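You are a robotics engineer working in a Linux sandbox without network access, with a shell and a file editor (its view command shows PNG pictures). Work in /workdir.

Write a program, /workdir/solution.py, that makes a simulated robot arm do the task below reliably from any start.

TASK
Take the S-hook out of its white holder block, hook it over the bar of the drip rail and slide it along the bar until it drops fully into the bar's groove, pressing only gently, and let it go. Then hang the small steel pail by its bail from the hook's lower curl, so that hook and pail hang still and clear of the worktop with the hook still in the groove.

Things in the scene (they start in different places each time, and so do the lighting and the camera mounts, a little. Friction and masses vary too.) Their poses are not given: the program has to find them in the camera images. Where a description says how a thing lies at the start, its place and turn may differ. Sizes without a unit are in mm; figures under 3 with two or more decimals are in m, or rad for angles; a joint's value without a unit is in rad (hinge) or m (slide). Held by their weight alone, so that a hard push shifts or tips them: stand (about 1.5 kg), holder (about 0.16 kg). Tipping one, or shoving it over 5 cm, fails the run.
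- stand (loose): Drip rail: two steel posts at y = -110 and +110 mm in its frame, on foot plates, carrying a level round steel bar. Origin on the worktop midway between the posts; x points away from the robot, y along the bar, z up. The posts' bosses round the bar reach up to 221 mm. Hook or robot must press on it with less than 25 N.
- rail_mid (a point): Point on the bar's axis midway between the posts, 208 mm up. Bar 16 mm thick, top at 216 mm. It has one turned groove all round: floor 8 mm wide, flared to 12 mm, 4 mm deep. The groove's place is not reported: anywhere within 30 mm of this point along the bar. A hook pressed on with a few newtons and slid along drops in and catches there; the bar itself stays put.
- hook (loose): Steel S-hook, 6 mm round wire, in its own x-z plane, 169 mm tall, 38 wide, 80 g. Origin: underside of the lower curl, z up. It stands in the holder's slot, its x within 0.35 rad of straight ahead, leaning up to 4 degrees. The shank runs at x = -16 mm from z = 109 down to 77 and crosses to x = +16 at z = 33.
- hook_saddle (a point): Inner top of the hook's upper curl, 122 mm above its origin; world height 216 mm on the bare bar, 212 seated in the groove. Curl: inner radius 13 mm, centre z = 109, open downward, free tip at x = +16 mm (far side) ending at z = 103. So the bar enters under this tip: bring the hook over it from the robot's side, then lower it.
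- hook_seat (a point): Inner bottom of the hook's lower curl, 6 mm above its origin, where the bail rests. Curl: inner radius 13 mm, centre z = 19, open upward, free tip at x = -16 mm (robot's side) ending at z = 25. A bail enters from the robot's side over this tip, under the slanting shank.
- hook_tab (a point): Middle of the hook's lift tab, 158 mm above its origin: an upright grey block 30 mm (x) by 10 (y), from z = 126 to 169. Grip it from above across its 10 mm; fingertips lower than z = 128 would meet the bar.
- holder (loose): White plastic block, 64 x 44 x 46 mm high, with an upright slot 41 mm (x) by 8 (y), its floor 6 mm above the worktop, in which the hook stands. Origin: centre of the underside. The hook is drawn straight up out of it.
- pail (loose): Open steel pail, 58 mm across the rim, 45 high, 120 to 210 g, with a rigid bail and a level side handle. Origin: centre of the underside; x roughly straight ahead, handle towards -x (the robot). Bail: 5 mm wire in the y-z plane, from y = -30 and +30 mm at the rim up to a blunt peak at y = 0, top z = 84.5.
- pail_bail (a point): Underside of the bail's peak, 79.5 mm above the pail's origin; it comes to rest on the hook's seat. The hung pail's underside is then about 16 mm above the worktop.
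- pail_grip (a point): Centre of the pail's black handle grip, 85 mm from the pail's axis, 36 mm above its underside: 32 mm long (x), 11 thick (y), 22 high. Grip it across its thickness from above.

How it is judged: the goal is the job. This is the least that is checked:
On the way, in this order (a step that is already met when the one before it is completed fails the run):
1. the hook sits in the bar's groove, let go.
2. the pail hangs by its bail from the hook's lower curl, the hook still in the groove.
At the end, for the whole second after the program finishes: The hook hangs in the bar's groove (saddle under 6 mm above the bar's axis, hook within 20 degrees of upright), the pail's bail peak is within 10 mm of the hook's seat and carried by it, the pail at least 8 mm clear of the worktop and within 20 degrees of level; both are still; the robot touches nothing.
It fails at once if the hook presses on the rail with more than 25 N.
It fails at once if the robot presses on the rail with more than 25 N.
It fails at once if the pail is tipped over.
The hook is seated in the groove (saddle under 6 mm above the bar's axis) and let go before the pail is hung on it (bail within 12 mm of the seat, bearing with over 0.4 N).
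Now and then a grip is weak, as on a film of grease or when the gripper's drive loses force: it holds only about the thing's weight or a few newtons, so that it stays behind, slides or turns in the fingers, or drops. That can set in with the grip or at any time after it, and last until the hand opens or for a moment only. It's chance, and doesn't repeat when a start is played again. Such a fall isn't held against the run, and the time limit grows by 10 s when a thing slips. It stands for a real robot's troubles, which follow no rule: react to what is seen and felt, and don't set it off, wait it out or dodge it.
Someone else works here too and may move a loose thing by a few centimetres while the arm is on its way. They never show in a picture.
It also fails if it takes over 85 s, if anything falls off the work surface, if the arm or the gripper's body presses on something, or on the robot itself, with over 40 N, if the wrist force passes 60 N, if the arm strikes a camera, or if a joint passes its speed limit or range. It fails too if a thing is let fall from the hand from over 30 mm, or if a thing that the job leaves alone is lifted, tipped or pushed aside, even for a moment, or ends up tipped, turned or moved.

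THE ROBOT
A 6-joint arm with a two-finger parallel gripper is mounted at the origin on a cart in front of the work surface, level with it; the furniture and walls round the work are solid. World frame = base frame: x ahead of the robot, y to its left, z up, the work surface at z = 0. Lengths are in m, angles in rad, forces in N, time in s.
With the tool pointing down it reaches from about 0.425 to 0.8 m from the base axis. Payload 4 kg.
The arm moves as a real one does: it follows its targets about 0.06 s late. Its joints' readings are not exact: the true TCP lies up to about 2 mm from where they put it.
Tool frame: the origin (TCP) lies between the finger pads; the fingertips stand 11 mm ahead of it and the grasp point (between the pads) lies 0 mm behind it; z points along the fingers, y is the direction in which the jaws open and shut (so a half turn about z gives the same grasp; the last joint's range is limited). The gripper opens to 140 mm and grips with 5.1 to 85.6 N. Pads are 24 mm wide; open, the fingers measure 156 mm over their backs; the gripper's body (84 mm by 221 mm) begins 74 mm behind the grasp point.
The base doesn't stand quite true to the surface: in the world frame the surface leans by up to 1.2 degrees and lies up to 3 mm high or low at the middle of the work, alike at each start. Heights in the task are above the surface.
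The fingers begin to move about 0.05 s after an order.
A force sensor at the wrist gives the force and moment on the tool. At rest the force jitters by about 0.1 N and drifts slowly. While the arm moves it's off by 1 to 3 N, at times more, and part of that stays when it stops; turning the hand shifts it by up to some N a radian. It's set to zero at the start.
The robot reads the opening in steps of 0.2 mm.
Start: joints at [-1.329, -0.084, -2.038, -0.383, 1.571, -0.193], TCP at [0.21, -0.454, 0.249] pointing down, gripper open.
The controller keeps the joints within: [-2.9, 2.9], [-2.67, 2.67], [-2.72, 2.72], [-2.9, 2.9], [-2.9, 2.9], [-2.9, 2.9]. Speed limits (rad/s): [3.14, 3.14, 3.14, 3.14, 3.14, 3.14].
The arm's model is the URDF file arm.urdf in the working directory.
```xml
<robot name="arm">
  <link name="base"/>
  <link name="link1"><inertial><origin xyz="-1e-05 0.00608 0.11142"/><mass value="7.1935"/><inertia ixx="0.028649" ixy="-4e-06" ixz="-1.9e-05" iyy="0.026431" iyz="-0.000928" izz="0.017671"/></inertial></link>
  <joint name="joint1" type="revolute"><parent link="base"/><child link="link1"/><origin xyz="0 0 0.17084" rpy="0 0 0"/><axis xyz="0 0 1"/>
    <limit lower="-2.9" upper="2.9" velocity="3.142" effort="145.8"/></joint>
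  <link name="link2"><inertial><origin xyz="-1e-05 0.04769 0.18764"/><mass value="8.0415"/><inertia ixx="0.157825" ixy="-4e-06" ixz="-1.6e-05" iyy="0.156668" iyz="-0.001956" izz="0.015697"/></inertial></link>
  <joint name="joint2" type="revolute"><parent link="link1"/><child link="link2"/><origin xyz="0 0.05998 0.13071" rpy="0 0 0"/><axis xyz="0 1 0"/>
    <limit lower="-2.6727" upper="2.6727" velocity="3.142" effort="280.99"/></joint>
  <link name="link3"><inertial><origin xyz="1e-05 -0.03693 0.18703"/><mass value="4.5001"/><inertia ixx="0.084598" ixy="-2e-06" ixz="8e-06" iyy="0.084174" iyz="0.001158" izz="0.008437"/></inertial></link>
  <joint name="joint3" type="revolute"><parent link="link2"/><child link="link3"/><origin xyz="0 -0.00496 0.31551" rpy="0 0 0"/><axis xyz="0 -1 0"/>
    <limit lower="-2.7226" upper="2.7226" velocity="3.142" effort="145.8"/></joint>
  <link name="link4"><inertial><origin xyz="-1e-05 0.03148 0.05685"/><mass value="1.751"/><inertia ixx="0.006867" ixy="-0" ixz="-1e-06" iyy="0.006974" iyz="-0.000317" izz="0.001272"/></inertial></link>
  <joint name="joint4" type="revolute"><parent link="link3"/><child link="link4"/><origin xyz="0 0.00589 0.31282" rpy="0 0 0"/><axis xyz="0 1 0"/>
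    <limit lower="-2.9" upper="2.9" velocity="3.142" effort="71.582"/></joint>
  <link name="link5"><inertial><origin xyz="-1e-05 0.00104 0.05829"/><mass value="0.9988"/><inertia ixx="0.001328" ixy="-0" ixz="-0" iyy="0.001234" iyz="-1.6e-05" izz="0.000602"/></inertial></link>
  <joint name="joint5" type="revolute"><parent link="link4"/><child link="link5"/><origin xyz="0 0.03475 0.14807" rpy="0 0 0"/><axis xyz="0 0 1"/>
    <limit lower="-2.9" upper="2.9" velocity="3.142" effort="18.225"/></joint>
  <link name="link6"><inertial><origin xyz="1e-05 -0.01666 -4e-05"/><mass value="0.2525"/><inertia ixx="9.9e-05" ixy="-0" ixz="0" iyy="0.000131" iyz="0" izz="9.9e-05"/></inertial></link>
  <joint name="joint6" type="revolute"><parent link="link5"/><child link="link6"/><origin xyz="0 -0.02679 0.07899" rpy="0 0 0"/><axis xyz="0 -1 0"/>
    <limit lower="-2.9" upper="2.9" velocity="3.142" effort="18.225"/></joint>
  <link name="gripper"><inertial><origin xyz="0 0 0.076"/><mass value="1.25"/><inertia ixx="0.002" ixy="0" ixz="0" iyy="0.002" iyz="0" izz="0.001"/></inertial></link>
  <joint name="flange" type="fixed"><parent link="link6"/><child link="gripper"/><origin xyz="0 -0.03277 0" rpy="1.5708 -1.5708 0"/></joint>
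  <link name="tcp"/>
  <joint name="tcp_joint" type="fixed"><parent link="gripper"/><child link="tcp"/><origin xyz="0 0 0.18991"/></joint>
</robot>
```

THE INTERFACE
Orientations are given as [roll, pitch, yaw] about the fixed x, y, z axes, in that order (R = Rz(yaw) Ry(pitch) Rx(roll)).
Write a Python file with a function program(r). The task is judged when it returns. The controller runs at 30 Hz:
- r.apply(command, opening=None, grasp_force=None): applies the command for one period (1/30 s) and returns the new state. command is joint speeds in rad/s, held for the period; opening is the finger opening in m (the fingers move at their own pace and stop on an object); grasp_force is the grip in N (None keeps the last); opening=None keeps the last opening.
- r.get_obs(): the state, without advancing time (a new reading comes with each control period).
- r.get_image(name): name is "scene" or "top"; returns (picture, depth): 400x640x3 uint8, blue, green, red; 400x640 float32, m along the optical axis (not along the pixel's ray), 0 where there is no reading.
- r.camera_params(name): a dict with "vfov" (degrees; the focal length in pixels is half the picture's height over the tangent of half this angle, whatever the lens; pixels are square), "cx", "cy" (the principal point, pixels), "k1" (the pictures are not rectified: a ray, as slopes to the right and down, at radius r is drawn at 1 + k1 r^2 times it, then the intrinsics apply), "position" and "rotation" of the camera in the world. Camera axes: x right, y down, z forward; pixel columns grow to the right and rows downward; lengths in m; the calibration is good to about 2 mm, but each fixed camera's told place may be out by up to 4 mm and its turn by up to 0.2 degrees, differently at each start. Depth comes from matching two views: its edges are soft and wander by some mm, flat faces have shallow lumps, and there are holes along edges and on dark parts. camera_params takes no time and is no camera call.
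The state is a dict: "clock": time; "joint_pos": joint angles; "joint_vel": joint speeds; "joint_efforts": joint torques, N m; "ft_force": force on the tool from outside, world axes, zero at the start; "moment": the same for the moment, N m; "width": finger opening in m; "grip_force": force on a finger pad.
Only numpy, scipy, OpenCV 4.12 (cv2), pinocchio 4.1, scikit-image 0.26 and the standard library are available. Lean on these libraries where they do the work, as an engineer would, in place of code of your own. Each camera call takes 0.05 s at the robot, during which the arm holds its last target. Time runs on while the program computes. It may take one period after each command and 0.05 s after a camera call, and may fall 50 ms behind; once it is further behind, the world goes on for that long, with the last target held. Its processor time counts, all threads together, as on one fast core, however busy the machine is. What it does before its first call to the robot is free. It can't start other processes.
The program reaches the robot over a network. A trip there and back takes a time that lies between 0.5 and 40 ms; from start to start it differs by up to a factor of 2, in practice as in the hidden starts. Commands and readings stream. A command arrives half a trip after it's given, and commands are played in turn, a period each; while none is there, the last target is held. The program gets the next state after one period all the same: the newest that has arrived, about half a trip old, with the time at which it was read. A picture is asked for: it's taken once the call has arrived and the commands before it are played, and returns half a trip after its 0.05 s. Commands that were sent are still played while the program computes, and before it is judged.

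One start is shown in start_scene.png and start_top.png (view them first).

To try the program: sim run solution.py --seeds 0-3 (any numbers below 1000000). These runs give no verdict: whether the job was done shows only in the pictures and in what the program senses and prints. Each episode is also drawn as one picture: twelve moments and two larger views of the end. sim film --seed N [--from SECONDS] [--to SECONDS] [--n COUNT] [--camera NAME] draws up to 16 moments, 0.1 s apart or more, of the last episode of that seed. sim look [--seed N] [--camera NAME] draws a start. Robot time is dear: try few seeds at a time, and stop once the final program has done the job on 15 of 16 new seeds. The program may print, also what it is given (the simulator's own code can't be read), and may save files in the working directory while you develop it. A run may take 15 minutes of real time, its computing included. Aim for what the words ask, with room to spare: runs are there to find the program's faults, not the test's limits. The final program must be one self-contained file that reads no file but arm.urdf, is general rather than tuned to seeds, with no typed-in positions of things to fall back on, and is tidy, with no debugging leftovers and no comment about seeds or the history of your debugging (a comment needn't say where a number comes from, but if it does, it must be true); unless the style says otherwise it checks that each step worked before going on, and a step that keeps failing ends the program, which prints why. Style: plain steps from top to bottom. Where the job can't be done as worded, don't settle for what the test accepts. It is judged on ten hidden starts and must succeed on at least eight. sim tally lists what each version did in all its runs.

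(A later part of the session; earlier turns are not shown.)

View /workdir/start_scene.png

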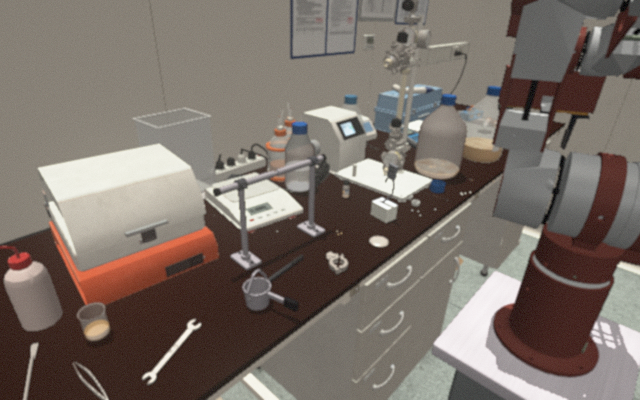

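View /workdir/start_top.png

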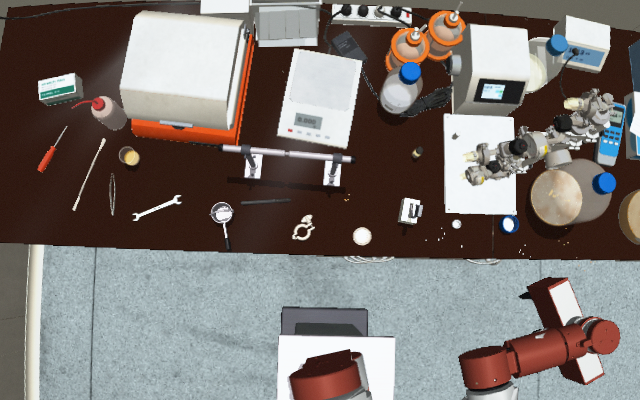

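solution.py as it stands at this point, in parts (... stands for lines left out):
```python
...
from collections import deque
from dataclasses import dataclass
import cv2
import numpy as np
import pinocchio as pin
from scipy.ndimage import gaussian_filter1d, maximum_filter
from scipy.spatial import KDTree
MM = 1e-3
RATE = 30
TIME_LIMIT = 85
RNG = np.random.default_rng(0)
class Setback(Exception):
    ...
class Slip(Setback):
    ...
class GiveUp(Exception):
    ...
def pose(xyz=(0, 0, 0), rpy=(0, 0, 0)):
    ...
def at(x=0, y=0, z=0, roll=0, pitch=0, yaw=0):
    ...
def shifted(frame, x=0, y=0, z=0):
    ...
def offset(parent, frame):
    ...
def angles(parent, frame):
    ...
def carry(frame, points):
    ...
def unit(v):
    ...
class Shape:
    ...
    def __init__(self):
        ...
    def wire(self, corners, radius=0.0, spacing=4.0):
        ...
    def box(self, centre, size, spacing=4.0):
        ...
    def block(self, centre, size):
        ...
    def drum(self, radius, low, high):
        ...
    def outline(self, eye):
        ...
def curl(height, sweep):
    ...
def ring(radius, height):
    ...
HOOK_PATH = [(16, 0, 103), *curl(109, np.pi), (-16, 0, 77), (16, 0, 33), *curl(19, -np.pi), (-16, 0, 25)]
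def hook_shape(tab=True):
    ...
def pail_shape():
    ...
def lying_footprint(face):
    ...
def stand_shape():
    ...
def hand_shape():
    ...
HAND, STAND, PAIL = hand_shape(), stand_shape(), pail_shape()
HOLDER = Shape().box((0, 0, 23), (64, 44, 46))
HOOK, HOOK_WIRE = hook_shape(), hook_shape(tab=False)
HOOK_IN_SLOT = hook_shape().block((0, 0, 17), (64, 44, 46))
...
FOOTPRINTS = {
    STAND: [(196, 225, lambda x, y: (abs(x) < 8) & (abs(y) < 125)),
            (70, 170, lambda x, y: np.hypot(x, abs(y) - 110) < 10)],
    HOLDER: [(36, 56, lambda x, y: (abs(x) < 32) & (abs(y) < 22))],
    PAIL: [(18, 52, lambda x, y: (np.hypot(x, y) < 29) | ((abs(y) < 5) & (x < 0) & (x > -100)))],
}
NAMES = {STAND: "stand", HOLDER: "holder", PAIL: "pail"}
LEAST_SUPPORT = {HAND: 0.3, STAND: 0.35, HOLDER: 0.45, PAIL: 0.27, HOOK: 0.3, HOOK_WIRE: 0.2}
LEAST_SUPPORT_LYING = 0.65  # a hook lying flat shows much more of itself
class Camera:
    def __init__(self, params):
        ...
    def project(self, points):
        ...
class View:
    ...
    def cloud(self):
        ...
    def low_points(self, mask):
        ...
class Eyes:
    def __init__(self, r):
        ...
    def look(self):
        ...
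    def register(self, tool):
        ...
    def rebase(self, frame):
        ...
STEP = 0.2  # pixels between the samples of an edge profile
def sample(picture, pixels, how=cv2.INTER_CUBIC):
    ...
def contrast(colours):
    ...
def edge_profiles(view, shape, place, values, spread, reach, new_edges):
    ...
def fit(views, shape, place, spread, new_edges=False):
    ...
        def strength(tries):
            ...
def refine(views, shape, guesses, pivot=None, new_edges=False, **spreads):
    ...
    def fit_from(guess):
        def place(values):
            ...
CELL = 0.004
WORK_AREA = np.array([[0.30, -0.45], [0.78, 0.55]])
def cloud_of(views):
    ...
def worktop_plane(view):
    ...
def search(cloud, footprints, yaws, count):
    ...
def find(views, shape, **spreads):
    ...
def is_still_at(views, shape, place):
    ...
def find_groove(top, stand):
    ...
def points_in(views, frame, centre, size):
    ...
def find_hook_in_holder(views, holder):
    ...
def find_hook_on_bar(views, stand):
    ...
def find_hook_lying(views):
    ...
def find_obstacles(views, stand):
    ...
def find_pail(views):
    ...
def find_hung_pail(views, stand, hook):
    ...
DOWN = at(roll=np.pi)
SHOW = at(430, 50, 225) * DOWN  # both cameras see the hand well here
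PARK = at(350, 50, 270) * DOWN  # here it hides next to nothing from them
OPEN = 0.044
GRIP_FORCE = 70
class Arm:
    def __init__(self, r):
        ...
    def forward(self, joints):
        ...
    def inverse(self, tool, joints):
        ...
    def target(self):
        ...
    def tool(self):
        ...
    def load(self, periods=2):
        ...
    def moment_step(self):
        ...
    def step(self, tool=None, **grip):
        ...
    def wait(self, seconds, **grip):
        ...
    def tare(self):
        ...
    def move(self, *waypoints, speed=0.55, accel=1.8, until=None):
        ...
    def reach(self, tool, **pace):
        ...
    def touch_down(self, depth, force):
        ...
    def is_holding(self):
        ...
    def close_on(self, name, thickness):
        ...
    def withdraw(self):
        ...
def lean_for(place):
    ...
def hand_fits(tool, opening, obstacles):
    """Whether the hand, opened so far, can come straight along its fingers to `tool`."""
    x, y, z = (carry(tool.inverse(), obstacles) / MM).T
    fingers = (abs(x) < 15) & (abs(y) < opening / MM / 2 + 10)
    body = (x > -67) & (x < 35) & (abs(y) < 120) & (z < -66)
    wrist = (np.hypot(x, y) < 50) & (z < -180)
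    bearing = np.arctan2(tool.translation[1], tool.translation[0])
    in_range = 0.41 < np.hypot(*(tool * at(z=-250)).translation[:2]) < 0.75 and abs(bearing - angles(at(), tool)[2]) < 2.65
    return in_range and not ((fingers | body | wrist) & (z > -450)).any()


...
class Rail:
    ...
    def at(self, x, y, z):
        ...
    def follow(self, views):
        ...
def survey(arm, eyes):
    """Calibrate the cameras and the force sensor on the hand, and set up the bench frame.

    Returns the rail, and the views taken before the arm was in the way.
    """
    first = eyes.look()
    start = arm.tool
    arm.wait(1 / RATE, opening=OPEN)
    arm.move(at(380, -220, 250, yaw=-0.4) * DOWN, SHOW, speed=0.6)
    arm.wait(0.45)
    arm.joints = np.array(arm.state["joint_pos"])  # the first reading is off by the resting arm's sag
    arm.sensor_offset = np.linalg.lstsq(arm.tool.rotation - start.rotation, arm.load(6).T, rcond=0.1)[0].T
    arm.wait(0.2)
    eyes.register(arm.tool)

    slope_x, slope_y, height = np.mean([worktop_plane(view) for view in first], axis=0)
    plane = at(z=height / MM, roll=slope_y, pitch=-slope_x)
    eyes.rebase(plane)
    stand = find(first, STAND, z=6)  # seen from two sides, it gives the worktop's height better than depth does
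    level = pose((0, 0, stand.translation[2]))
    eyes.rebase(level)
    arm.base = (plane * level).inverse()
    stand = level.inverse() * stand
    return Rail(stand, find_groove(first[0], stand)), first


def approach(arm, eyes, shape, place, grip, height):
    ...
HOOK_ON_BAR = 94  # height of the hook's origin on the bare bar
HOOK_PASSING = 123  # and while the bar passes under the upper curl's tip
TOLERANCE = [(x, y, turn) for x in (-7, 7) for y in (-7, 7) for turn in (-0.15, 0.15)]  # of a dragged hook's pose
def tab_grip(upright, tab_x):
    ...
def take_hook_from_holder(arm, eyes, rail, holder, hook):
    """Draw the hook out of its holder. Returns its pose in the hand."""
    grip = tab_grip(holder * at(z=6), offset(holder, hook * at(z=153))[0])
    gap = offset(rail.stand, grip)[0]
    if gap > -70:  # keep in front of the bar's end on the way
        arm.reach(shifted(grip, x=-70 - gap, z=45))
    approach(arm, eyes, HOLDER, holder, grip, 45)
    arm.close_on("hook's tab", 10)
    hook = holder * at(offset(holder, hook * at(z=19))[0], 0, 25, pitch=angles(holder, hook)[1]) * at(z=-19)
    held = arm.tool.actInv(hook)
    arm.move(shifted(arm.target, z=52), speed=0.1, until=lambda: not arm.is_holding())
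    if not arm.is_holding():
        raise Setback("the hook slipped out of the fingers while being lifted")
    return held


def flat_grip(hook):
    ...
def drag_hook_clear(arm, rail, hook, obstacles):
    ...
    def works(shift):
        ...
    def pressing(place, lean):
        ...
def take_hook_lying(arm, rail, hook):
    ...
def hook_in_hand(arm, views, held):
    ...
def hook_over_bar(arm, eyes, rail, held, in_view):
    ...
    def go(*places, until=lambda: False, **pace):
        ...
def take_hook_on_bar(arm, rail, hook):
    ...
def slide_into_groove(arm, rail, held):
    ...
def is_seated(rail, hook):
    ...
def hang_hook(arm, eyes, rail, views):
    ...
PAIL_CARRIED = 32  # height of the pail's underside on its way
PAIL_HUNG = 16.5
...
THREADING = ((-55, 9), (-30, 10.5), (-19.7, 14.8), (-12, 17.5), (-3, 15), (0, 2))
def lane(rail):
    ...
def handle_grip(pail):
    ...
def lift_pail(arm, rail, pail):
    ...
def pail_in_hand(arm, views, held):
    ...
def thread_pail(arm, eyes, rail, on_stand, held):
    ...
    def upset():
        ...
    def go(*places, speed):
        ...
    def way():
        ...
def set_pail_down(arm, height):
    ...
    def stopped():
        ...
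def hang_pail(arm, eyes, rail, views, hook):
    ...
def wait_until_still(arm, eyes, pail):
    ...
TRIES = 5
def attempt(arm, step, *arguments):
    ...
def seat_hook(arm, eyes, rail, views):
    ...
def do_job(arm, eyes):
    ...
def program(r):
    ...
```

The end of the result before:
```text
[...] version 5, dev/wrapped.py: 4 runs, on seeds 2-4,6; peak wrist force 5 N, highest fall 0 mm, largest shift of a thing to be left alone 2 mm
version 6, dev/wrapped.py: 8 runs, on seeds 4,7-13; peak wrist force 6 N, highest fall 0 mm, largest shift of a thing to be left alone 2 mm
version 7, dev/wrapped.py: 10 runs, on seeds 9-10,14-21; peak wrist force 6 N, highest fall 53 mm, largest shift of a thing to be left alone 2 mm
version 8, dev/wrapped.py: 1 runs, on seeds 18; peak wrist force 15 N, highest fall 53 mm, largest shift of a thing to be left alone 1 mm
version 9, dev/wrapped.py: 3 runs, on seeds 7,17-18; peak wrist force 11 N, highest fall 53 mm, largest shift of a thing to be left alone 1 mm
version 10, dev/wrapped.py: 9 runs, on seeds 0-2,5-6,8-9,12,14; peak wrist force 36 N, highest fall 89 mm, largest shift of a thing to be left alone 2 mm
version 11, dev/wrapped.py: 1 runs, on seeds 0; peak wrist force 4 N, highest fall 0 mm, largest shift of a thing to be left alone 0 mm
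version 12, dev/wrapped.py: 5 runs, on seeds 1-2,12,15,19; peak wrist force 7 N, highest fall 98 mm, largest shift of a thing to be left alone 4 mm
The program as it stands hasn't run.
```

```bash
cd /workdir; python3 - <<'E'
s=open('solution.py').read()
def rep(a,b):
    global s
    assert s.count(a)==1,a
    s=s.replace(a,b)
rep('''    bearing = np.arctan2(tool.translation[1], tool.translation[0])
    in_range = 0.41 < np.hypot(*(tool * at(z=-250)).translation[:2]) < 0.75 and abs(bearing - angles(at(), tool)[2]) < 2.65
''','''    wrist_reach = np.hypot(*(tool * at(z=-250)).translation[:2])
    wrist_turn = np.arctan2(tool.translation[1], tool.translation[0]) - angles(at(), tool)[2]
    in_range = 0.41 < wrist_reach < 0.75 and abs(wrist_turn) < 2.65
''')
rep('''    approach(arm, eyes, HOLDER, holder, grip, 45)
''','''    approach(arm, eyes, HOLDER, holder, grip, 45)
    rail.follow(eyes.look())
''')
rep("# the first reading is off by the resting arm's sag","# the reading at the start is a little off the target")
open('solution.py','w').write(s)
E
awk 'length>120' solution.py; sim run solution.py --seeds 100-103
```

```text
seed 100: ran (41.76 s, 1.14 s of it while the program computed)
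  peaks (forces smoothed over 0.04 s; joint_speed as a share of its limit): {'wrist_N': 4.93, 'joint_speed': 0.53}
  printed:
    The hook hangs in the groove at 19.0 s.
    No firm grip on the pail's handle; opening again.
    Done: the hook is in the groove and the pail hangs still from it.
seed 101: ran (40.63 s, 1.15 s of it while the program computed)
  peaks (forces smoothed over 0.04 s; joint_speed as a share of its limit): {'wrist_N': 5.34, 'joint_speed': 0.58}
  printed:
    No firm grip on the hook's tab; opening again.
    The hook hangs in the groove at 20.0 s.
    Done: the hook is in the groove and the pail hangs still from it.
seed 102: ran (44.7 s, 1.24 s of it while the program computed)
  peaks (forces smoothed over 0.04 s; joint_speed as a share of its limit): {'wrist_N': 5.47, 'joint_speed': 0.61}; upsets: ['stand was moved 26 mm at 5.3 s']
  printed:
    The stand has been moved.
    The hook hangs in the groove at 17.8 s.
    No firm grip on the pail's handle; opening again.
    At 23.9 s the pail slipped in the fingers; setting it down to grip it again.
    Done: the hook is in the groove and the pail hangs still from it.
seed 103: ran (39.68 s, 1.23 s of it while the program computed)
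  peaks (forces smoothed over 0.04 s; joint_speed as a share of its limit): {'wrist_N': 4.81, 'joint_speed': 0.62}; upsets: ['stand was moved 18 mm at 1.6 s']
  printed:
    The stand has been moved.
    The hook hangs in the groove at 20.2 s.
    Done: the hook is in the groove and the pail hangs still from it.
seed 100 drawn, picture: /workdir/pics/film_55_100.png
seed 101 drawn, picture: /workdir/pics/film_55_101.png
seed 102 drawn, picture: /workdir/pics/film_55_102.png
seed 103 drawn, picture: /workdir/pics/film_55_103.png
4 run
```

View /workdir/pics/film_55_102.png

View /workdir/pics/film_55_103.png

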